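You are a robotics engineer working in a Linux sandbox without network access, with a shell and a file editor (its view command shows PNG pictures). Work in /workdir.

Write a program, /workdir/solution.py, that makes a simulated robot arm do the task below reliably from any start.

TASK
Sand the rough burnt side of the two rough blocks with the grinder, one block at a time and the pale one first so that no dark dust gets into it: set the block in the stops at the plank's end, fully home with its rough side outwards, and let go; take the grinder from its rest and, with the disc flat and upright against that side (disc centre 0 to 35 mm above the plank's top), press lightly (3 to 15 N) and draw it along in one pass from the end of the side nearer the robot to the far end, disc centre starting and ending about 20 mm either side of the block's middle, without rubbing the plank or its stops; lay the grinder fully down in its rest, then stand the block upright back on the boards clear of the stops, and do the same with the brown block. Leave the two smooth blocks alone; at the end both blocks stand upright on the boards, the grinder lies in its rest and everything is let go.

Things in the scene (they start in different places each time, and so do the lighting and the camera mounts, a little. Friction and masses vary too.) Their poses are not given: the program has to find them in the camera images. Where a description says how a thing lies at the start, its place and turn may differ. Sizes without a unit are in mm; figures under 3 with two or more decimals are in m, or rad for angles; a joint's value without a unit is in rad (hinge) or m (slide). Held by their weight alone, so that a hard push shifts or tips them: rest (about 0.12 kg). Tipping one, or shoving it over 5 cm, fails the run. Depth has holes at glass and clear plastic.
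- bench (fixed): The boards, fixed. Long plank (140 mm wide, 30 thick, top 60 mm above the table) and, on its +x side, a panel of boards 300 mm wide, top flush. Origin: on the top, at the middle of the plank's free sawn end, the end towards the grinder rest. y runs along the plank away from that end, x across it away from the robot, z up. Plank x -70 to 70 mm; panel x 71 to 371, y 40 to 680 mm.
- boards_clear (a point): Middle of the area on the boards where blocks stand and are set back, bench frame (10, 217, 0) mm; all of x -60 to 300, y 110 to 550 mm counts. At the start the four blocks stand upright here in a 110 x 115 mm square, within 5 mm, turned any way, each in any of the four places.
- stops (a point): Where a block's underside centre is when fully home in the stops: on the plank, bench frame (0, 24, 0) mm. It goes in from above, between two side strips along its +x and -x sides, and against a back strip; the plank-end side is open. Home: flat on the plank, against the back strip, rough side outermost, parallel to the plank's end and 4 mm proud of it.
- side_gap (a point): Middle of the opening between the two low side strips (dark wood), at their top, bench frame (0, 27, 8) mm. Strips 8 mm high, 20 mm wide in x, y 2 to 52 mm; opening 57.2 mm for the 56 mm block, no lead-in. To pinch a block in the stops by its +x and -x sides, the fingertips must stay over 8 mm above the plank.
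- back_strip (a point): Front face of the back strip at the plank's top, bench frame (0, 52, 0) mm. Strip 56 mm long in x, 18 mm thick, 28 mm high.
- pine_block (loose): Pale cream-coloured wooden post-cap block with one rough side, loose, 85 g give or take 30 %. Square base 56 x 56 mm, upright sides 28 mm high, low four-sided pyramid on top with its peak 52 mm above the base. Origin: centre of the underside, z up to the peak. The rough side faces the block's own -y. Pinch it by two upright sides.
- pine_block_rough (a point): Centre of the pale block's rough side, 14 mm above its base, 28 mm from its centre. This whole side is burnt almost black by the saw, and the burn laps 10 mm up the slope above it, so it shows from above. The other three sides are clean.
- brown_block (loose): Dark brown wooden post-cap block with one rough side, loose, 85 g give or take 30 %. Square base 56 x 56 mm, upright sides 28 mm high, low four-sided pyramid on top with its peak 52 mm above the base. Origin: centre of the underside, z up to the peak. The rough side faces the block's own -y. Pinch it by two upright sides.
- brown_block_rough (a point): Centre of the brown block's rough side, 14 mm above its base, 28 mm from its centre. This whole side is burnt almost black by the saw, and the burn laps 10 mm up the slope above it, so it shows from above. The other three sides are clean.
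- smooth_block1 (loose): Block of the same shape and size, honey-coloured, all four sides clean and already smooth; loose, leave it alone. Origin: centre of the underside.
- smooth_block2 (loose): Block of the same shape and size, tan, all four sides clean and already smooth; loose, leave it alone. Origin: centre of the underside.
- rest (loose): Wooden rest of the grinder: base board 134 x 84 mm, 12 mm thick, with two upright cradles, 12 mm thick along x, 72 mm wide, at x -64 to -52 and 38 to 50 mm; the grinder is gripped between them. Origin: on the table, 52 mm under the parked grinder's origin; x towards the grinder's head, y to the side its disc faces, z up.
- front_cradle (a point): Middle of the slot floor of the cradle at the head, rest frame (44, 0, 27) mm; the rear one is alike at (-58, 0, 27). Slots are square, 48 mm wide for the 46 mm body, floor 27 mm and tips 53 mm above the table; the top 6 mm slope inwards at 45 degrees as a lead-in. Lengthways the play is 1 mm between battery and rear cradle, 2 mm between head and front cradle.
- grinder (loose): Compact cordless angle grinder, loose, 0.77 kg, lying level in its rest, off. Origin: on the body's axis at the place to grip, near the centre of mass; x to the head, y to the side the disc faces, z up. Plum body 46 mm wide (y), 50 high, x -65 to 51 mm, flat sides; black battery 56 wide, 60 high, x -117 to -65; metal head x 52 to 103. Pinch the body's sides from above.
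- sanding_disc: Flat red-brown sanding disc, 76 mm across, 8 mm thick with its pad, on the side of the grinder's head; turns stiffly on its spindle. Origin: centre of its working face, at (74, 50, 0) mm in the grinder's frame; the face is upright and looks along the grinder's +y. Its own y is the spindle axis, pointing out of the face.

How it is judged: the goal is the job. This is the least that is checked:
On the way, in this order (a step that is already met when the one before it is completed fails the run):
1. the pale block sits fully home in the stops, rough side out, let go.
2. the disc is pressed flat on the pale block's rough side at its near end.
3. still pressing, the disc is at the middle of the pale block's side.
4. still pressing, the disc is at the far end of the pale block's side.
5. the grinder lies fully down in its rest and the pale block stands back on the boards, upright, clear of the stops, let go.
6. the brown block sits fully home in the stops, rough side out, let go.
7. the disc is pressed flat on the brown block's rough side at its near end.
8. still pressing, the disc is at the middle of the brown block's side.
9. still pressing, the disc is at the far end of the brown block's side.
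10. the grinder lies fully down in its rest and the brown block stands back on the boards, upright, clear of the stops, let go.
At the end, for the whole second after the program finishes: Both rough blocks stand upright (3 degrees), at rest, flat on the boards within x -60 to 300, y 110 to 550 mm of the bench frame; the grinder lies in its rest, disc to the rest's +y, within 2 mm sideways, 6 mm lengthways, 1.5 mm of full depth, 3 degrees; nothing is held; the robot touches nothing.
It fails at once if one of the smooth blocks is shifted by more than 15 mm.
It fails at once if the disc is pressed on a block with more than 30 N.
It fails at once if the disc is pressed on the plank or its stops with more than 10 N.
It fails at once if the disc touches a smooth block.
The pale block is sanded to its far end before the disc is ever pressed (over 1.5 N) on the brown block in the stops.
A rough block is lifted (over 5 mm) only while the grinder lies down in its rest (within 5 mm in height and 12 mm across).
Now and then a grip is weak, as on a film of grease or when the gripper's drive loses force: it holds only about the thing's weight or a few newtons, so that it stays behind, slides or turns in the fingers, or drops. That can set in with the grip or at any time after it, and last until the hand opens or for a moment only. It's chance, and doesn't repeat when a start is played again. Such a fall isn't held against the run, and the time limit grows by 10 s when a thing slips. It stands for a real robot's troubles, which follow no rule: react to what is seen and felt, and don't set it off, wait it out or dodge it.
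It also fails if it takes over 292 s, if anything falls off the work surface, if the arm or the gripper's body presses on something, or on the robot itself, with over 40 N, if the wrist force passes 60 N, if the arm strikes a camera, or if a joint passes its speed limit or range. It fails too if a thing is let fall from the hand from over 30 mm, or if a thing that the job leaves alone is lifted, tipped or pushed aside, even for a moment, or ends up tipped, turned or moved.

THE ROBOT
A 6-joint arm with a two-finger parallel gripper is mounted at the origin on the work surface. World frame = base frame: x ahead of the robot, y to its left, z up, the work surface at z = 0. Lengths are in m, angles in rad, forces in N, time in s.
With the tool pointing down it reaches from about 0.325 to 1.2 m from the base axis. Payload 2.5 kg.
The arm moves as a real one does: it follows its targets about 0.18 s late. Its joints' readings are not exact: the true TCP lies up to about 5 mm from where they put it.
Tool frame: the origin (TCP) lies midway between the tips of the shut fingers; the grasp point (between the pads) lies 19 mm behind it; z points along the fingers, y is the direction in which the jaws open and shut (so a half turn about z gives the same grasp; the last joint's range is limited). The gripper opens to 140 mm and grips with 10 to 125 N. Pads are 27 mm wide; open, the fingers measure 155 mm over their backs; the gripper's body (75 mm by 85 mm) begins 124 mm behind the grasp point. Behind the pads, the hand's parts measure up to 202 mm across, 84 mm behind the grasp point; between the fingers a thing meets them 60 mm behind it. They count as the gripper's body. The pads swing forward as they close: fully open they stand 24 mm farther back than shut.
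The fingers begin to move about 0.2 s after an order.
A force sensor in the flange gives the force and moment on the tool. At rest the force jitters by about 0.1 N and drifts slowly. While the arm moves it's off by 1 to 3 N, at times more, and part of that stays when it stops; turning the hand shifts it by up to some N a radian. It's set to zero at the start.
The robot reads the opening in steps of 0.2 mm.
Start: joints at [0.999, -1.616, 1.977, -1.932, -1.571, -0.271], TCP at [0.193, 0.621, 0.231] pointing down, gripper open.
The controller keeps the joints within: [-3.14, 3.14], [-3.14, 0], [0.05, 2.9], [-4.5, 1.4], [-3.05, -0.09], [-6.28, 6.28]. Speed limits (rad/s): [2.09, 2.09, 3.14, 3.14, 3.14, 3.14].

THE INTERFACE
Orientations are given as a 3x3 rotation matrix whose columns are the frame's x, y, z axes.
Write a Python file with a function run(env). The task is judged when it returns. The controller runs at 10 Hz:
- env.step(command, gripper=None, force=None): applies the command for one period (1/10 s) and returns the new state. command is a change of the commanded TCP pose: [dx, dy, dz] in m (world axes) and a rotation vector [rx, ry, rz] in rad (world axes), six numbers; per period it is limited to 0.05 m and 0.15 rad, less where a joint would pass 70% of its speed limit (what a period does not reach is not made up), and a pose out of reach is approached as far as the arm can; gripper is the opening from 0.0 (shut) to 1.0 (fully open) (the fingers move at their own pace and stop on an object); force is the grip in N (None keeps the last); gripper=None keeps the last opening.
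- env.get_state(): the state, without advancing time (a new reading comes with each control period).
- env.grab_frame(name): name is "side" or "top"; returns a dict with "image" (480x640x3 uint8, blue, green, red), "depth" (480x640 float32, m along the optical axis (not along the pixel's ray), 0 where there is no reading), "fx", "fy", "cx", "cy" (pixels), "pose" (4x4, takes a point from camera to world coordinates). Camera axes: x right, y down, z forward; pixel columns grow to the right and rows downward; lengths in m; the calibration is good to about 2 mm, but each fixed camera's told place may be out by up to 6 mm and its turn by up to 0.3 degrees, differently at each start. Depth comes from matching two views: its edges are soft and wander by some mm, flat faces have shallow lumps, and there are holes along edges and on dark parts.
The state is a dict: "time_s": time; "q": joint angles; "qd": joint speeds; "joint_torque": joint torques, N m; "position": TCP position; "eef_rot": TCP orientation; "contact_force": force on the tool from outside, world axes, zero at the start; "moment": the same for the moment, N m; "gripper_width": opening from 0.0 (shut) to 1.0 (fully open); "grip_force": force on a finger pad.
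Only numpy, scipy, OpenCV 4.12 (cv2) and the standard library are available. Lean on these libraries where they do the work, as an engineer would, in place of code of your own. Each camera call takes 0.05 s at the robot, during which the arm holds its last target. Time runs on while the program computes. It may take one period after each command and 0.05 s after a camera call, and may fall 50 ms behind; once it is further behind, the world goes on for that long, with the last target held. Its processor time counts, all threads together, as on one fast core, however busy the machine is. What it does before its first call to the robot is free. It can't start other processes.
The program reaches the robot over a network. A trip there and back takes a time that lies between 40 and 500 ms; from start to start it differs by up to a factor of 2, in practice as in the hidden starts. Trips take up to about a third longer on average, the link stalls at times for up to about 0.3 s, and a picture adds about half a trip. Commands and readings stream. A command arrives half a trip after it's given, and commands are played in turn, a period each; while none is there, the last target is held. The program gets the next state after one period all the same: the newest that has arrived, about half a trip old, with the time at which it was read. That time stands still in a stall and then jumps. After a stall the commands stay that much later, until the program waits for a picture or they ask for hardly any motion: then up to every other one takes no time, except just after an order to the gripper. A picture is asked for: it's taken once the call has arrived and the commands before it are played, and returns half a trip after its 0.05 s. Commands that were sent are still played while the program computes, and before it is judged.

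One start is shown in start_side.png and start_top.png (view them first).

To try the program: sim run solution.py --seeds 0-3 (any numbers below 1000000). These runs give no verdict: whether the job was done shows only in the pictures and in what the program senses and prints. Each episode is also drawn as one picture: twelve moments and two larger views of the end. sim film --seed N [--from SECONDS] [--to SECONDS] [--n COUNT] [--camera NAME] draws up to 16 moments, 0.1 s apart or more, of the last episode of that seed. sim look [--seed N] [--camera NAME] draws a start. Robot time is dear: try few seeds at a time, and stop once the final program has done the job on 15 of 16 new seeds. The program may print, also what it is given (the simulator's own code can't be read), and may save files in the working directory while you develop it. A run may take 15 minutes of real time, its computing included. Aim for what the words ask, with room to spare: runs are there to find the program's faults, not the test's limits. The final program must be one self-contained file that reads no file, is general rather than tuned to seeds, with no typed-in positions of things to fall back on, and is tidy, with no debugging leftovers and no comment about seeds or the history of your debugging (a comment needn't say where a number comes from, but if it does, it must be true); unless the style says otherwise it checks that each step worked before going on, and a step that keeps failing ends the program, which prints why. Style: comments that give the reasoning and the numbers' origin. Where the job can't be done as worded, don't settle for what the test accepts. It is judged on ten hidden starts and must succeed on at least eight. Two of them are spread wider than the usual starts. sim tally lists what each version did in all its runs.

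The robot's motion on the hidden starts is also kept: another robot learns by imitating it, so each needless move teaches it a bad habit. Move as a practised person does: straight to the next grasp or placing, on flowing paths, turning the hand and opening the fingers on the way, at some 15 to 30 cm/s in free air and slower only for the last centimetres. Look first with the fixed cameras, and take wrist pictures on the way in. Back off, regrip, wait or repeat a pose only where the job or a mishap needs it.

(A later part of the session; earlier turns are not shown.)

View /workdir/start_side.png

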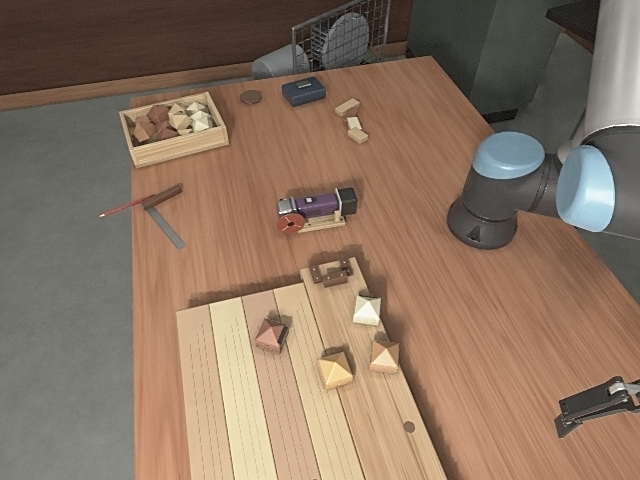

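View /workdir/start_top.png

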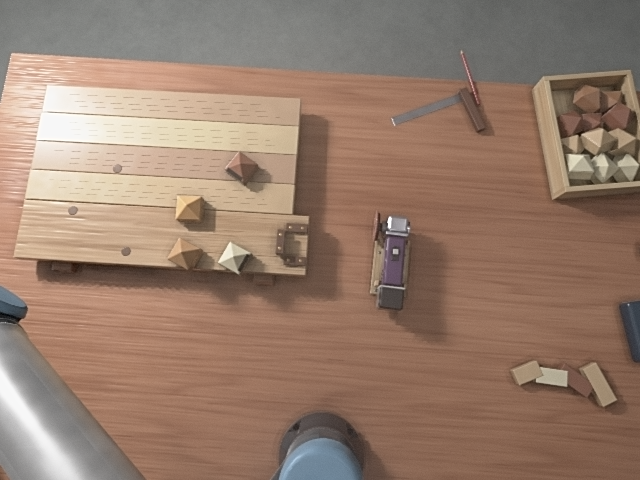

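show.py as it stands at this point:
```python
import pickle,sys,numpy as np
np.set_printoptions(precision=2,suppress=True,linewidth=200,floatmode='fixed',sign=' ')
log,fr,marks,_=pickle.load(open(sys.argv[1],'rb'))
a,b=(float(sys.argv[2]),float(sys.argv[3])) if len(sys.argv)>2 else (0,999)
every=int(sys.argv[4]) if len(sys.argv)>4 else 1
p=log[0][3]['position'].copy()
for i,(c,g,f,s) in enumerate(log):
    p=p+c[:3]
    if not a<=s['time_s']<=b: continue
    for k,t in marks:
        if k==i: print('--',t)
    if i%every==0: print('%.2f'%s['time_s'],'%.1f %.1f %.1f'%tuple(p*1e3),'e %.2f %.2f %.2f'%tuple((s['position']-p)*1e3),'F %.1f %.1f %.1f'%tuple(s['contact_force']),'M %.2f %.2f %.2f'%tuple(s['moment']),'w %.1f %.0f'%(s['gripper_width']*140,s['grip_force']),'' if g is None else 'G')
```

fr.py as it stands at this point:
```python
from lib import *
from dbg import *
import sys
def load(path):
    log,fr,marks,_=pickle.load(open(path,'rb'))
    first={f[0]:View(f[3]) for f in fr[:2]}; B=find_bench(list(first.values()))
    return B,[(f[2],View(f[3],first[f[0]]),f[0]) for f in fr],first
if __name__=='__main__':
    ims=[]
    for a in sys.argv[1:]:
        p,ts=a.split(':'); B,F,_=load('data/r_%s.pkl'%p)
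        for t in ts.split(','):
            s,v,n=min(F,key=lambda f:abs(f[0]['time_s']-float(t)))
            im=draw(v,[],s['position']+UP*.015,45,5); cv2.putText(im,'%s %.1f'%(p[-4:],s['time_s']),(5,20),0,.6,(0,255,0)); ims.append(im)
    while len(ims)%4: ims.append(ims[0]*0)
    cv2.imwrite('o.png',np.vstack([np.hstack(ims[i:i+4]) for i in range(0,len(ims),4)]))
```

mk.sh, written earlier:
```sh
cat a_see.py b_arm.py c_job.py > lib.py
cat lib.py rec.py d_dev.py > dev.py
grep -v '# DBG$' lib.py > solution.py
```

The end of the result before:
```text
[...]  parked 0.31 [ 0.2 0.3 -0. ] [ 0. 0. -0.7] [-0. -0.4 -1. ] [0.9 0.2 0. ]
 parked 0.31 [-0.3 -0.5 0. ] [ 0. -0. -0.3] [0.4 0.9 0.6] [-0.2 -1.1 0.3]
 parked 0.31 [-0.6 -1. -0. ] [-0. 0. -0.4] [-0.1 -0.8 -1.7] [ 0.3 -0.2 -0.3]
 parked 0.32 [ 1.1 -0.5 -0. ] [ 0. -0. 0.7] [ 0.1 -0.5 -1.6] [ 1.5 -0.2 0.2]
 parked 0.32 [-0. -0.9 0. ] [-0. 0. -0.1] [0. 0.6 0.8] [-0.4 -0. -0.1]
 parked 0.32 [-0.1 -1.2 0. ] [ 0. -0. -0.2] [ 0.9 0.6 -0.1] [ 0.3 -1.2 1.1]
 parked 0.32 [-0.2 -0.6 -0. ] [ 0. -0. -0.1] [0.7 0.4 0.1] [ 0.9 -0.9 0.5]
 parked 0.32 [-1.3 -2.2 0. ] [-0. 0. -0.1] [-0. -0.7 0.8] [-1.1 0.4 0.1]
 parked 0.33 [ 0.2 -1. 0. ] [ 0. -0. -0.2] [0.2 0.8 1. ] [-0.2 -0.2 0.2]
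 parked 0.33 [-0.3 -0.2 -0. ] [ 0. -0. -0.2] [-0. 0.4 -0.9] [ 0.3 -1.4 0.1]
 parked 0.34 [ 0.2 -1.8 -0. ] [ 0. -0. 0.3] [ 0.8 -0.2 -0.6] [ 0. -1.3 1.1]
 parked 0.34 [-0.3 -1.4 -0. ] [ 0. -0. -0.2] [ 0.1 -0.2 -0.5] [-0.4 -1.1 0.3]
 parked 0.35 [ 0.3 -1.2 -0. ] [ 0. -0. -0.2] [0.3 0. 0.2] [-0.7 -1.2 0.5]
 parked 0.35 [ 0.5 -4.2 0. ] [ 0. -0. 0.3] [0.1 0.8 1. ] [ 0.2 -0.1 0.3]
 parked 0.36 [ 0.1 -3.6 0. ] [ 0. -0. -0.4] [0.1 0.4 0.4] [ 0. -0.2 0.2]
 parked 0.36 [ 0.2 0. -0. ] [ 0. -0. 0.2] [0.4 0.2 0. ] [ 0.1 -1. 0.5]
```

```bash
cd /workdir; python3 show.py data/r_9234325799.pkl 42.5 48.5 2| cut -c1-110; grep -E "^seed.*ran|gripped|parked|contact" b1.txt | cut -c1-70; python3 fr.py 9234325799:7,46,55.2,66 
```

View /workdir/o.png

```text
42.51 453.6 167.0 72.0 e -0.06 -0.04 14.65 F -5.3 5.0 -0.0 M 0.18 0.19 -0.05 w 82.0 0 
42.71 453.6 167.0 72.0 e -0.02 -0.03 4.64 F -4.8 5.3 0.3 M 0.19 0.16 -0.03 w 82.0 0 G
42.91 453.6 167.0 72.0 e -0.06 -0.02 0.60 F -5.0 5.1 0.0 M 0.18 0.16 -0.04 w 82.0 0 G
43.11 453.6 167.0 72.0 e 0.22 -0.01 0.26 F -4.7 4.9 0.4 M 0.17 0.09 -0.04 w 54.6 26 
43.30 453.6 167.0 85.5 e 0.20 -0.00 -13.25 F -5.9 5.0 4.6 M 0.13 0.57 -0.03 w 54.6 26 
43.50 453.6 167.0 120.5 e -0.28 0.03 -44.67 F -5.4 4.7 -1.7 M 0.18 0.18 -0.04 w 54.6 26 
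43.71 455.9 148.9 138.8 e -2.32 18.03 -39.79 F -4.6 6.6 -2.7 M 0.20 0.15 -0.04 w 54.6 26 
43.91 462.1 100.3 140.0 e -7.36 60.61 -13.38 F -5.7 6.1 0.7 M 0.36 0.21 -0.05 w 54.6 26 
44.11 468.3 51.7 140.0 e -9.46 78.61 -2.00 F -6.3 5.9 -1.5 M 0.32 0.19 -0.06 w 54.6 26 
44.31 474.3 5.1 140.0 e -9.22 77.71 -0.26 F -6.4 4.8 0.2 M 0.07 0.19 -0.05 w 54.6 26 
44.51 481.2 -48.4 140.0 e -10.31 85.69 -0.06 F -8.0 4.5 -1.4 M 0.19 0.25 -0.06 w 54.6 26 
44.70 486.4 -89.3 135.1 e -9.42 79.72 4.87 F -9.4 4.6 -0.6 M 0.16 0.27 -0.05 w 54.6 26 
44.91 487.5 -97.4 111.6 e -3.82 36.14 27.45 F -7.5 1.0 -1.3 M -0.01 0.22 -0.04 w 54.6 26 
45.10 487.5 -97.4 98.9 e -0.47 7.77 28.96 F -7.7 0.0 0.8 M -0.12 0.22 -0.04 w 54.6 26 
45.31 487.5 -97.4 96.0 e -0.14 0.90 11.72 F -7.4 2.0 -0.2 M 0.04 0.25 -0.05 w 54.6 26 
45.51 487.5 -97.4 96.0 e -0.18 0.18 2.17 F -7.0 2.4 -0.5 M 0.06 0.24 -0.04 w 54.6 26 
46.01 487.5 -97.4 96.0 e -0.05 0.04 -0.05 F -7.7 1.8 0.1 M 0.06 0.25 -0.05 w 53.9 32 
--    hover 0.49 [ 0.71 -2.42  0.01] [0.3 0.2 0.8] [-2.   0.   0.2] True
46.21 487.1 -92.2 91.8 e 0.30 -5.11 4.15 F -7.7 1.8 0.0 M 0.06 0.26 -0.05 w 53.9 32 
46.40 486.9 -89.0 86.0 e 0.40 -6.60 8.63 F -7.4 1.4 0.6 M 0.01 0.25 -0.05 w 53.9 32 
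46.61 486.9 -89.0 86.0 e 0.02 -1.89 3.33 F -7.4 1.9 -0.4 M 0.09 0.25 -0.05 w 53.9 32 
46.81 486.9 -89.0 86.0 e -0.10 -0.19 0.45 F -8.3 2.0 0.4 M 0.07 0.29 -0.06 w 53.9 32 
47.01 486.9 -89.0 85.0 e -0.08 -0.01 0.97 F -7.8 2.0 -0.0 M 0.06 0.26 -0.05 w 53.9 32 
47.21 486.9 -89.0 84.5 e -0.05 0.02 1.02 F -8.0 1.9 -0.1 M 0.05 0.26 -0.06 w 53.9 32 
47.41 486.9 -89.0 83.8 e -0.07 0.04 1.00 F -7.4 1.9 -0.5 M 0.06 0.25 -0.05 w 53.9 32 
47.61 486.9 -89.0 83.2 e -0.05 0.02 1.06 F -7.5 1.8 -0.4 M 0.06 0.25 -0.05 w 53.9 32 
47.81 486.9 -89.0 82.5 e -0.07 0.05 0.97 F -7.6 1.5 -0.5 M 0.05 0.25 -0.05 w 53.9 32 
48.01 486.9 -89.0 81.9 e -0.06 0.02 1.04 F -7.4 2.1 -1.1 M 0.07 0.25 -0.04 w 53.9 32 
48.21 486.9 -89.0 81.3 e -0.07 0.03 0.96 F -7.3 2.4 -0.9 M 0.07 0.24 -0.05 w 53.9 32 
48.40 486.9 -89.0 80.6 e -0.09 0.03 1.03 F -7.3 2.3 -0.6 M 0.09 0.24 -0.05 w 53.9 32 
seed 20: ran (78.45 s, 0.37 s of it while the program computed)
     15.8    gripped [  0.6 -10.8   0. ] [-0.  -0.4  0. ]
     21.1    contact gap 0.0
     30.2    parked 0.34 [-0.3 -1.4 -0. ] [ 0.  -0.  -0.2] [ 0.1 -0.2 
     53.4    parked 0.36 [ 0.2  0.  -0. ] [ 0.  -0.   0.2] [0.4 0.2 0.
     54.5    gripped [ 0.5 -2.1  0. ] [-0.  -0.6  0.5]
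     59.4    contact gap 1.1
     68.6    parked 0.35 [ 0.3 -1.2 -0. ] [ 0.  -0.  -0.2] [0.3 0.  0.
seed 21: ran (74.13 s, 0.36 s of it while the program computed)
     14.6    gripped [ 1.2 -1.1  0. ] [ 0.2 -0.3  0.7]
     19.6    contact gap -0.0
     28.1    parked 0.31 [ 0.2 -0.4  0. ] [ 0.  -0.  -0.3] [ 0.5  1.  
     50.4    gripped [0.4 0.3 0. ] [ 0.3 -0.4  0.1]
     55.6    contact gap -0.5
     64.2    parked 0.31 [ 0.2 -0.6  0. ] [ 0.  -0.  -0.2] [ 0.5  1.1 
seed 22: ran (71.98 s, 0.37 s of it while the program computed)
     16.5    gripped [ 0.8 -6.5 -0. ] [-0.  -0.1 -0.1]
     21.5    contact gap -1.2
     29.0    parked 0.32 [-1.3 -2.2  0. ] [-0.   0.  -0.1] [-0.  -0.7 
     49.6    gripped [-0.8  0.9  0. ] [ 0.1 -0.4 -0.2]
     54.3    contact gap -0.3
     62.5    parked 0.31 [-0.3 -0.5  0. ] [ 0.  -0.  -0.3] [0.4 0.9 0.
seed 23: ran (74.02 s, 0.42 s of it while the program computed)
     16.6    gripped [ 0.5 -9.3  0.1] [ 0.1 -0.2 -0.7]
     22.2    contact gap -1.5
     30.3    parked 0.35 [ 0.5 -4.2  0. ] [ 0.  -0.   0.3] [0.1 0.8 1.
     49.6    gripped [-0.9  0.6  0.3] [ 0.1 -0.3  0. ]
     55.1    contact gap -1.5
     63.9    parked 0.36 [ 0.1 -3.6  0. ] [ 0.  -0.  -0.4] [0.1 0.4 0.
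seed 24: ran (93.42 s, 0.41 s of it while the program computed)
     15.3    gripped [ 0.7 -2.6  0. ] [-0.2 -0.2 -0.3]
     21.9    contact gap -0.9
     31.6    parked 0.31 [-0.6 -1.  -0. ] [-0.   0.  -0.4] [-0.1 -0.8 
     55.2    gripped [ 1.1  0.5 -0.1] [ 0.  -0.2  0.7]
     65.2    parked 0.31 [ 0.2  0.3 -0. ] [ 0.   0.  -0.7] [-0.  -0.4 
     67.9    gripped [ 0.1 -1.2 -0.1] [-0.1  0.1 -0. ]
     73.6    contact gap 0.5
     83.2    parked 0.32 [ 1.1 -0.5 -0. ] [ 0.  -0.   0.7] [ 0.1 -0.5 
seed 25: ran (74.19 s, 0.33 s of it while the program computed)
     14.7    gripped [1.6 0.5 0.1] [ 0.2 -0.3  0.5]
     20.3    contact gap -2.0
     28.8    parked 0.33 [-0.3 -0.2 -0. ] [ 0.  -0.  -0.2] [-0.   0.4 
     50.0    gripped [ 0.5  0.1 -0. ] [ 0.3 -0.4  0.3]
     55.8    contact gap -2.6
     64.2    parked 0.32 [-0.2 -0.6 -0. ] [ 0.  -0.  -0.1] [0.7 0.4 0.
seed 26: ran (77.95 s, 0.4 s of it while the program computed)
     16.5    gripped [ 1.1 -5.5 -0.2] [-0.  -0.3  0.1]
     21.9    contact gap 0.1
     31.0    parked 0.32 [-0.1 -1.2  0. ] [ 0.  -0.  -0.2] [ 0.9  0.6 
     52.9    gripped [ 0.2  0.5 -0.1] [ 0.1 -0.2 -0.1]
     58.2    contact gap 0.2
     67.3    parked 0.34 [ 0.2 -1.8 -0. ] [ 0.  -0.   0.3] [ 0.8 -0.2 
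seed 27: ran (82.48 s, 0.37 s of it while the program computed)
     15.5    gripped [ 0.9 -4.7  0.2] [ 0.  -0.1  0.2]
     20.7    contact gap -0.1
     29.5    parked 0.33 [ 0.2 -1.   0. ] [ 0.  -0.  -0.2] [0.2 0.8 1.
     58.7    gripped [0.3 0.3 0.2] [-0.  -0.1 -0.1]
     63.6    contact gap 0.6
     72.4    parked 0.32 [-0.  -0.9  0. ] [-0.   0.  -0.1] [0.  0.6 0.
```

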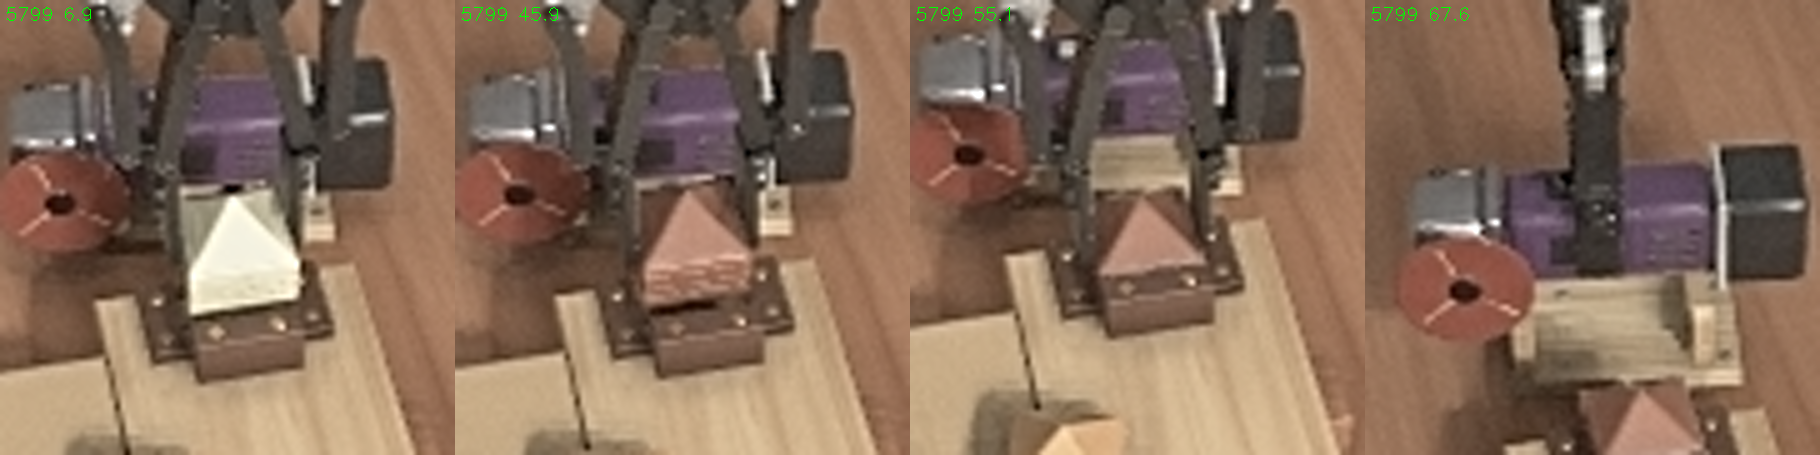

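```bash
cd /workdir && cat mk.sh && wc -l a_see.py b_arm.py c_job.py && cat a_see.py
```

```bash
cd /workdir && cat b_arm.py
```

```bash
cd /workdir && head -c 29000 c_job.py
```

```bash
cd /workdir && tail -c +29001 c_job.py; cat ed.py
```

```text
cat a_see.py b_arm.py c_job.py > lib.py
cat lib.py rec.py d_dev.py > dev.py
grep -v '# DBG$' lib.py > solution.py
  495 a_see.py
  194 b_arm.py
  700 c_job.py
 1389 total
"""Sand the burnt side of the pale block, then of the brown block, with the grinder.

Seeing: edge and depth models of the things are fitted to the pictures. Both cameras are first
registered to the bench, so they agree with each other. What is left of the offset between cameras
and arm is learnt from held things, which the fingers centre on the true TCP.

Touching: against wood the force grows by 13 to 30 N per mm downwards and by 8 to 14 sideways, and
a force is known about 0.35 s after the command that caused it (all measured). Near a contact the
command therefore runs only a millimetre or so ahead of the last reported position, which bounds
the force whatever the link does.

Every step is checked by sight or feel, and what has slipped or dropped is found and taken again.
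"""
from collections import Counter
from copy import copy
from functools import cached_property
from itertools import product

import cv2
import numpy as np
from scipy import ndimage
from scipy.spatial import ConvexHull
from scipy.spatial.transform import Rotation

cv2.setNumThreads(1)

MM = 1e-3
DEG = np.pi / 180
X, Y, UP = np.eye(3)


class Mishap(Exception):
    """A step went wrong in a way that a fresh look and another try can mend."""


class GiveUp(Exception):
    """The job cannot go on."""


# ------------------------------------------------------------------------------------------ poses

def pose(position=(0, 0, 0), turn=(0, 0, 0)):
    """4x4 pose from a position in m and a rotation vector."""
    T = np.eye(4)
    T[:3, :3] = Rotation.from_rotvec(turn).as_matrix()
    T[:3, 3] = position
    return T


def shift(x=0, y=0, z=0):
    """Translation given in mm, the unit of the task's drawings."""
    return pose(np.array([x, y, z]) * MM)


def spin(angle, axis=UP):
    return pose(turn=axis * angle)


inv = np.linalg.inv


def apply(T, points):
    return np.asarray(points) @ T[:3, :3].T + T[:3, 3]


def yaw_of(T):
    return np.arctan2(T[1, 0], T[0, 0])


def tilt_of(T):
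    return np.arccos(np.clip(T[2, 2], -1, 1))


def turn_of(T):
    return Rotation.from_matrix(T[:3, :3]).as_rotvec()


def levelled(T, height):
    return pose((*T[:2, 3], height), UP * yaw_of(T))


def above(T, height):
    """The point over T's origin at the given world height."""
    return np.array([*T[:2, 3], height])


def offset(A, B):
    """B as seen from A: shift in mm and rotation vector in degrees."""
    D = inv(A) @ B
    return D[:3, 3] / MM, turn_of(D) / DEG


def unit(v):
    return v / np.linalg.norm(v, axis=-1, keepdims=True)


# ----------------------------------------------------------------------------------------- models

class Shape:
    """A union of convex parts (corners in mm), sampled along its edges and over its faces."""

    def __init__(self, parts, marks=(), edge_step=2.5, face_step=6, margin=5):
        self.hulls, faces = [], []
        lines = [(*np.array(mark, float), np.zeros(6)) for mark in marks]
        for corners in parts:
            planes = np.unique(ConvexHull(corners).equations.round(6), axis=0)
            self.hulls.append(planes * (1, 1, 1, MM))
            on = abs(corners @ planes[:, :3].T + planes[:, 3]) < 0.01
            for i, j in zip(*np.triu_indices(len(corners), 1)):
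                flanks = planes[on[i] & on[j], :3]
                if len(flanks) == 2:
                    # A crease under 47 degrees stands for a rounding and shows only as an outline,
                    # so the normals of its flanks are kept for that test.
                    lines.append((corners[i], corners[j], flanks.ravel() * (flanks[0] @ flanks[1] > 0.68)))
            for k, plane in enumerate(planes):
                rim, others = corners[on[:, k]], np.delete(planes, k, 0)
                u = unit(rim[1] - rim[0])
                half = np.arange(0, np.ptp(rim, axis=0).max(), face_step)
                a, b = np.meshgrid(*[np.r_[-half[:0:-1], half]] * 2)
                grid = rim.mean(0) + np.outer(a, u) + np.outer(b, np.cross(plane[:3], u))
                # Depth is soft near edges: keep `margin` away from them.
                sine = np.sqrt(np.maximum(1 - (others[:, :3] @ plane[:3]) ** 2, 1e-6))
                grid = grid[((grid @ others[:, :3].T + others[:, 3]) / sine).max(1) < -margin]
                faces.append(np.c_[grid * MM, np.tile(plane[:3], (len(grid), 1))])
        edges = []
        for a, b, flanks in lines:
            n = max(1, int(np.linalg.norm(b - a) / edge_step))
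            points = a + np.outer((np.arange(n) + 0.5) / n, b - a)
            edges.append(np.c_[points * MM, np.tile(np.r_[unit(b - a), flanks], (n, 1))])
        self.edges, self.faces, self.corners = np.vstack(edges), np.vstack(faces), np.vstack(parts) * MM

    def hidden_by(self, other, T):
        """This shape as far as the other, at T in its frame, leaves it in sight."""
        shape = copy(self)
        shape.hulls = self.hulls + [planes @ inv(T) for planes in other.hulls]
        return shape

    def in_sight(self, points, eye):
        """True where the ray from a surface point to the eye passes through no part."""
        seen = np.ones(len(points), bool)
        for planes in self.hulls:
            gap = points @ planes[:, :3].T + planes[:, 3] + 0.1 * MM
            rate = (eye - points) @ planes[:, :3].T
            t = -gap / np.where(rate == 0, 1e-12, rate)
            seen &= np.where(rate < 0, t, 0).max(1).clip(0) >= np.where(rate >= 0, t, 1).min(1)
        return seen

    def edges_seen(self, T, view):
        """World points and directions of the edges that the view sees."""
        eye, e = apply(inv(T), view.eye), self.edges
        ray = eye - e[:, :3]
        e = e[(e[:, 6:9] * ray).sum(1) * (e[:, 9:] * ray).sum(1) <= 0]
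        e = e[self.in_sight(e[:, :3], eye)]
        return apply(T, e[:, :3]), e[:, 3:6] @ T[:3, :3].T

    def faces_seen(self, T, view):
        """World points and normals of the faces that the view sees at a usable angle."""
        eye, f = apply(inv(T), view.eye), self.faces
        f = f[(f[:, 3:] * unit(eye - f[:, :3])).sum(1) > 0.35]
        f = f[self.in_sight(f[:, :3], eye)]
        return apply(T, f[:, :3]), f[:, 3:] @ T[:3, :3].T

    def nearest(self, points):
        """Signed distance from the surface (too small off a corner), and the normal there."""
        best, normal = np.full(len(points), np.inf), np.zeros((len(points), 3))
        for planes in self.hulls:
            gaps = points @ planes[:, :3].T + planes[:, 3]
            closer = gaps.max(1) < best
            best[closer], normal[closer] = gaps[closer].max(1), planes[gaps[closer].argmax(1), :3]
        return best, normal

    def distance(self, T, points):
        return self.nearest(apply(inv(T), points))[0]


def box(x, y, z):
    return np.array(list(product(x, y, z)), float)


def rounded_box(x, y, z, radius):
    """A box whose edges are rounded off with the sides of an octagon (tan 22.5 deg = 0.414)."""
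    core = box(*[(low + radius, high - radius) for low, high in (x, y, z)])
    outward = np.sign(core - core.mean(0))
    return np.vstack([core + outward * radius * (0.414 + 0.586 * axis) for axis in np.eye(3)])


def spindle_circle(radius, y, n=24):
    a = np.arange(n) * 2 * np.pi / n
    return np.c_[74 + radius * np.cos(a), np.full(n, y), radius * np.sin(a)]


def outline(points):
    return list(zip(points, np.roll(points, 1, axis=0)))


# Sizes are the task's. The plank's length, the grinder's roundings, bands, switch and hub, and the
# place of the rest's base board were read off the pictures.
BENCH_TOP = 60 * MM
HOME = shift(y=24)          # a block fully home, in the bench frame
PARKED = shift(z=52)        # the grinder lying in its rest, in the rest frame
DISC = shift(74, 50, 0)     # centre of the disc's face, in the grinder frame

BLOCK = Shape([np.vstack([box((-28, 28), (-28, 28), (0, 28)), (0, 0, 52)])], edge_step=2, face_step=4, margin=4)
STOPS = Shape([box((-48.6, -28.6), (2, 52), (0, 8)), box((28.6, 48.6), (2, 52), (0, 8)),
               box((-28, 28), (52, 70), (0, 28))], edge_step=2)
BENCH = Shape([box((-70, 70), (0, 680), (-30, 0)), box((71, 371), (40, 680), (-30, 0))],
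              edge_step=8, face_step=20, margin=12)
BENCH.edges = np.vstack([BENCH.edges[BENCH.edges[:, 2] > -MM], STOPS.edges])  # lower edges lie in shadow
BENCH.faces = BENCH.faces[BENCH.faces[:, 5] > 0.9]
BENCH.hulls += STOPS.hulls
REST = Shape([box((-80, 54), (-42, 42), (0, 12))]
             + [box(x, y, (12, 53)) for x in ((-64, -52), (38, 50)) for y in ((-36, -24), (24, 36))])
GRINDER = Shape([rounded_box((-72, 58), (-23, 23), (-25, 25), 7),            # body
                 rounded_box((-117, -62), (-28, 28), (-30, 30), 6),          # battery
                 box((-69, -65), (-28.5, 28.5), (-30.5, 30.5)),              # its white band
                 rounded_box((52, 59), (-24, 24), (-26, 26), 2),             # collar
                 rounded_box((58, 101), (-21, 21), (-22, 22), 7),            # head
                 np.vstack([spindle_circle(38, 50), spindle_circle(37, 47)])],
                outline(spindle_circle(8.5, 50, 12)) + outline([(9, -6, 30), (21, -6, 30), (21, 6, 30), (9, 6, 30)]))
SEATED_BLOCK = BLOCK.hidden_by(STOPS, inv(HOME))


# ----------------------------------------------------------------------------------------- vision

class View:
    """One picture. `like` is an earlier view of the same camera whose calibration is taken over."""

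    def __init__(self, frame, like=None):
        self.T = like.T if like else frame["pose"]
        self.depth_gain = like.depth_gain if like else np.float32(1)
        self.focal, self.centre = np.array([frame["fx"], frame["fy"]]), np.array([frame["cx"], frame["cy"]])
        # Dim scenes are brightened, so that one set of contrast thresholds serves.
        self.exposure = like.exposure if like else float(np.clip(110 / frame["image"].mean(), 1, 2))
        self.image = frame["image"].astype(np.float32) * self.exposure
        self.depth = frame["depth"].astype(np.float32) * self.depth_gain

    @property
    def eye(self):
        return self.T[:3, 3]

    def project(self, points):
        p = apply(inv(self.T), points)
        return p[:, :2] / p[:, 2:] * self.focal + self.centre, p[:, 2]

    def lift(self, uv, depth):
        return apply(self.T, np.c_[(uv - self.centre) / self.focal, np.ones(len(uv))] * depth[:, None])

    def cloud(self, stride=1):
        """World points and their colours."""
        v, u = np.multiply(np.nonzero(self.depth[::stride, ::stride]), stride)
        return self.lift(np.c_[u, v], self.depth[v, u]), self.image[v, u]

    @cached_property
    def gradient(self):
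        """Colour structure tensor: xx, xy, yy."""
        gx, gy = (cv2.Sobel(self.image, -1, *order, scale=1 / 8) for order in ((1, 0), (0, 1)))
        return cv2.merge([cv2.transform(a, np.ones((1, 3), np.float32)) for a in (gx * gx, gx * gy, gy * gy)])


def sample(layer, uv, mode=cv2.INTER_LINEAR):
    if not uv.size:
        return np.zeros(uv.shape[:-1] + layer.shape[2:])
    grid = uv.reshape(-1, uv.shape[-2], 2).astype(np.float32)
    return cv2.remap(layer, grid, None, mode).reshape(uv.shape[:-1] + layer.shape[2:])


def edge_terms(shape, T, view, reach):
    """Point, normal, miss (m) and weight for each model edge, from the picture's edge within `reach` pixels."""
    p, t = shape.edges_seen(T, view)
    uv, z = view.project(p)
    depth = sample(view.depth, uv, cv2.INTER_NEAREST)
    hidden = (depth > 0) & (depth < z - 20 * MM)
    keep = ~hidden & (uv > 8).all(1) & (uv < np.array(view.depth.shape[::-1]) - 8).all(1)
    p, t, uv = p[keep], t[keep], uv[keep]
    normal = np.cross(t, unit(p - view.eye))
    foreshortening, normal = np.linalg.norm(normal, axis=1), unit(normal)
    along = unit(view.project(p + t * MM)[0] - uv)
    across = along[:, ::-1] * (1, -1)
    pixels_per_m = ((view.project(p + normal * MM)[0] - uv) * across).sum(1) / MM

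    s = np.arange(-reach - 0.75, reach + 0.8, 0.25)
    line = uv[:, None] + s[:, None] * across[:, None]
    profile = sum(sample(view.image, line + k * along[:, None], cv2.INTER_CUBIC) for k in (-0.7, 0, 0.7)) / 3
    g, s = np.linalg.norm(profile[:, 4:] - profile[:, :-4], axis=2), s[2:-2]
    # The nearest good peak wins over a stronger one farther off, such as a shadow's edge.
    mid = g[:, 1:-1]
    merit = ((mid >= g[:, :-2]) & (mid >= g[:, 2:])) * np.minimum(mid, 40 + 0.2 * mid)
    merit = merit * np.exp(-0.5 * (s[1:-1] / (0.7 * reach)) ** 2)
    k = merit.argmax(1) + 1
    a, b, c = (g[np.arange(len(p)), k + j] for j in (-1, 0, 1))
    found = s[k] + 0.25 * np.clip(0.5 * (a - c) / np.minimum(a - 2 * b + c, -1e-6), -1, 1)
    # Colour steps under 6 grey levels are noise (2 levels a channel).
    weight = (merit.max(1) > 0) * np.clip((b - 6) / 25, 0, 1) * foreshortening
    return p, normal, found / pixels_per_m, weight


def face_terms(shape, T, view):
    """The same for the model's faces against the depth picture."""
    p, normal = shape.faces_seen(T, view)
    uv, z = view.project(p)
    depth = sample(view.depth, uv, cv2.INTER_NEAREST)
    keep = depth > z - 30 * MM
    miss = ((view.lift(uv, depth) - p) * normal).sum(1)
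    return p[keep], normal[keep], miss[keep], np.ones(keep.sum())


def freedom(x=0, y=0, z=0, roll=0, pitch=0, yaw=0):
    """How far a fit may be expected to move a shape, in the shape's frame (mm, degrees)."""
    return np.maximum(np.r_[np.multiply((x, y, z), MM), np.multiply((roll, pitch, yaw), DEG)], 1e-7)


FLAT = freedom(5, 5, yaw=5)
LOOSE = freedom(10, 10, 10, 10, 10, 10)


def fit(shape, start, views, sigma, reaches=(3, 2, 1.5, 1.5), depth_noise=6 * MM):
    """Refine a pose by Gauss-Newton with Cauchy weights. Also returns the share of edges that match."""
    T, moved = start, np.zeros(6)
    for reach in reaches:
        edges = [np.concatenate(a) for a in zip(*[edge_terms(shape, T, v, reach) for v in views])]
        faces = [np.concatenate(a) for a in zip(*[face_terms(shape, T, v) for v in views])]
        p, normal, miss, weight = (np.concatenate(a) for a in zip(edges, faces))
        is_edge = np.arange(len(p)) < len(edges[0])
        noise = np.where(is_edge, 0.55 * MM * reach, depth_noise)
        normal = normal @ T[:3, :3]
        J, step = np.c_[normal, np.cross(apply(inv(T), p), normal)], np.zeros(6)
        for _ in range(5):
            JW = J.T * weight / (noise ** 2 + (miss - J @ step) ** 2)
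            step = np.linalg.solve(JW @ J + np.diag(sigma ** -2), JW @ miss - moved / sigma ** 2)
        moved += step
        T = start @ pose(moved[:3], moved[3:])
    match = weight * np.exp(-0.5 * ((miss - J @ step) / (0.8 * MM)) ** 2)
    return T, match[is_edge].sum() / max(is_edge.sum(), 50)


def search(shape, starts, views, span, axes=(X, Y)):
    """Slide each start over a 2 mm grid and keep the pose with most contrast across the shape's edges."""
    steps = np.arange(-span, span + 1, 2) * MM
    slides = np.array(list(product(steps, steps))) @ np.array(axes)
    best = (-1, None)
    for T in starts:
        contrast = 0
        for view in views:
            p, t = (a[::2] for a in shape.edges_seen(T, view))
            uv = view.project(p)[0]
            nx, ny = (unit(view.project(p + t * MM)[0] - uv)[:, ::-1] * (1, -1)).T
            flow = np.array([view.project(p + axis * MM)[0] - uv for axis in np.eye(3)]) / MM
            g = sample(view.gradient, uv + np.tensordot(slides, flow, 1))
            across = np.sqrt(abs(g[..., 0] * nx ** 2 + 2 * g[..., 1] * nx * ny + g[..., 2] * ny ** 2))
            contrast = contrast + np.minimum(across, 20).mean(1)
        if contrast.max() > best[0]:
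            best = (contrast.max(), pose(slides[contrast.argmax()]) @ T)
    return best[1]


def clusters(points, cell=3 * MM, thinnest=4):
    """Index arrays of the connected patches in plan view, largest first; thin wisps are dropped."""
    if not len(points):
        return []
    i, j = ((points[:, :2] - points[:, :2].min(0)) / cell).astype(int).T + 10
    grid = np.zeros((i.max() + 11, j.max() + 11), bool)
    grid[i, j] = True
    labels = ndimage.label(ndimage.binary_opening(ndimage.binary_closing(grid), np.ones((thinnest,) * 2)))[0][i, j]
    return sorted((np.flatnonzero(labels == k) for k in np.unique(labels[labels > 0])), key=len, reverse=True)


def find_bench(views):
    """Find the bench and register the views (top first) to it."""
    p = views[0].cloud(2)[0]
    p = p[abs(p[:, 2] - BENCH_TOP) < 16 * MM]
    patches = clusters(p, 8 * MM)
    if not patches:
        raise GiveUp("the bench is not in view")
    p = p[patches[0]]
    corners = cv2.boxPoints(cv2.minAreaRect(p[:, :2].astype(np.float32)))
    across = min(corners[1] - corners[0], corners[2] - corners[1], key=np.linalg.norm)
    across *= np.sign(across @ p[:, :2].mean(0))    # x points away from the robot
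    T = spin(np.arctan2(across[1], across[0]))
    q = apply(inv(T), p)
    near_edge = np.percentile(q[:, 0], 0.5)
    panel_end = np.percentile(q[q[:, 0] > near_edge + 220 * MM, 1], 0.5)
    rough = T @ pose((near_edge + 68 * MM, panel_end - 43 * MM, np.median(p[:, 2])))

    # Depth scale is off by some 0.5 %, so the edges get most of the say.
    seen = []
    for view in views:
        T = search(BENCH, [rough @ spin(a * DEG) for a in (-1, 0, 1)], [view], 26)
        T, match = fit(BENCH, T, [view], freedom(15, 15, 10, 0.3, 0.3, 2), (5, 3, 2, 1.5, 1.5), 25 * MM)
        if match < 0.3:
            raise GiveUp("the bench's outline does not match the picture")
        seen.append(T)
    # The cameras' mounting errors are independent, so the mean is the best guess.
    bench = levelled(np.mean(seen, 0), BENCH_TOP)
    for view, T in zip(views, seen):
        view.T = bench @ inv(T) @ view.T
        flatten_depth(view, bench)
    return bench


def flatten_depth(view, bench):
    """Take the scale error and the slight bowl out of the depth, using the table and the boards."""
    def terms(u, v):
        a, b = (u - view.centre[0]) / view.focal[0], (v - view.centre[1]) / view.focal[1]
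        return [a * 0 + 1, a, b, a * a, a * b, b * b]

    p = view.cloud(6)[0]
    over_boards = BENCH.distance(bench, p * (1, 1, 0) + UP * BENCH_TOP) < MM
    level = BENCH_TOP * over_boards
    keep = (abs(p[:, 2] - level) < 14 * MM) & (np.linalg.norm(p - bench[:3, 3], axis=1) < 0.55)
    A = np.column_stack(terms(*view.project(p[keep])[0].T))
    gain = ((view.eye[2] - level) / (view.eye[2] - p[:, 2]))[keep]
    good = np.ones(len(gain), bool)
    for _ in range(3):
        c = np.linalg.lstsq(A[good], gain[good], rcond=None)[0]
        good = abs(A @ c - gain) < 0.005
    v, u = np.ogrid[:view.depth.shape[0], :view.depth.shape[1]]
    view.depth_gain = sum(k * term for k, term in zip(c, terms(u, v))).astype(np.float32)
    view.depth = view.depth * view.depth_gain


def face_the_burn(T, views):
    """Turn an upright block's frame so that the burn is on -y. Also returns how bright the burn is
    (0.2 to 0.7) against the clean slope above it; a clean side gives about 1."""
    def red(S, view, inset, half_width):
        x = np.linspace(-half_width, half_width, 9)
        points = np.c_[x, np.full(9, inset - 28), np.full(9, 28 + inset * 24 / 28)] * MM
        return sample(view.image, view.project(apply(S, points))[0])[:, 2].mean() + 1

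    frames = [T @ spin(k * np.pi / 2) for k in range(4)]
    ratios = [np.mean([red(S, view, 4, 14) / red(S, view, 15, 7) for view in views]) for S in frames]
    return frames[np.argmin(ratios)], min(ratios)


def find_blocks(views, bench):
    """Poses of the blocks standing on the boards: 'pale', 'brown' and the smooth ones."""
    p, colours = views[0].cloud()
    q = apply(inv(bench), p) / MM
    keep = ((q > (-110, 78, 18)) & (q < (400, 680, 62))).all(1)
    q, colours, found = q[keep] * MM, colours[keep], []
    for patch in clusters(q)[:4]:
        centre, _, angle = cv2.minAreaRect(q[patch, :2].astype(np.float32))
        T = bench @ pose((*centre, 0), UP * angle * DEG)
        T = search(BLOCK, [T @ spin(a * DEG) for a in (-12, -6, 0, 6, 12)], views, 8)
        T, burn = face_the_burn(fit(BLOCK, T, views, FLAT, (2.5, 2, 1.5))[0], views)
        found.append((burn, np.median(colours[patch, 0]), T))
    found.sort(key=lambda block: block[0])
    if len(found) < 4 or found[1][0] > 0.88:
        raise GiveUp("cannot make out four blocks, two of them burnt")
    brown, pale = sorted(found[:2], key=lambda block: block[1])    # cream has twice the blue of dark brown
    return {"pale": pale[2], "brown": brown[2], "smooth 1": found[2][2], "smooth 2": found[3][2]}


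def plum_points(views):
    """Points of the grinder's body: the only thing on the table with less green than red and blue."""
    p, colours = (np.vstack(a) for a in zip(*[view.cloud() for view in views]))
    blue, green, red = colours.T
    p = p[(np.minimum(blue, red) > 1.06 * green + 2) & (p[:, 2] > 10 * MM) & (p[:, 2] < 0.2)]
    patches = clusters(p, 4 * MM, 3)
    if not patches or len(patches[0]) < 100:
        raise GiveUp("the grinder is not in view")
    return p[patches[0]]


def find_parked_grinder(views):
    p = plum_points(views[:1])
    centre = p.mean(0)
    axis = np.linalg.svd(p[:, :2] - centre[:2], full_matrices=False)[2][0]
    # The plum body's middle is 7 mm behind the origin. Both ways round are tried.
    T = pose((*centre[:2], 0), UP * np.arctan2(axis[1], axis[0])) @ PARKED
    fits = []
    for way in (0, 180):
        S = search(GRINDER, [T @ spin((way + a) * DEG) @ shift(7) for a in (-4, 0, 4)], views, 12)
        fits.append(fit(GRINDER, S, views, freedom(10, 10, 1, yaw=4)))
    T, match = max(fits, key=lambda f: f[1])
    if match < 0.2:
        raise GiveUp("the grinder's outline does not match the picture")
    return levelled(T, PARKED[2, 3])


def match_cloud(shape, starts, points, views):
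    """Pose of a thing lying any way: pull each start onto the points, then let the edges decide."""
    points = points[::max(1, len(points) // 250)]
    tries = []
    for T in starts:
        for noise in np.geomspace(12, 3, 9) * MM:
            q = apply(inv(T), points)
            miss, normal = shape.nearest(q)
            J = np.c_[normal, np.cross(q, normal)]
            JW = J.T / (noise ** 2 + miss ** 2)
            step = np.linalg.solve(JW @ J + np.diag(LOOSE ** -2), JW @ miss)
            T = T @ pose(step[:3], step[3:])
        tries.append((np.mean(1 / (1 + (miss / (3 * MM)) ** 2)), T))
    tries.sort(key=lambda t: -t[0])
    fits = [(*fit(shape, T, views, LOOSE, (4, 3, 2, 1.5, 1.5)), cover) for cover, T in tries[:5]]
    return max(fits, key=lambda f: f[1] * f[2])[:2]
```

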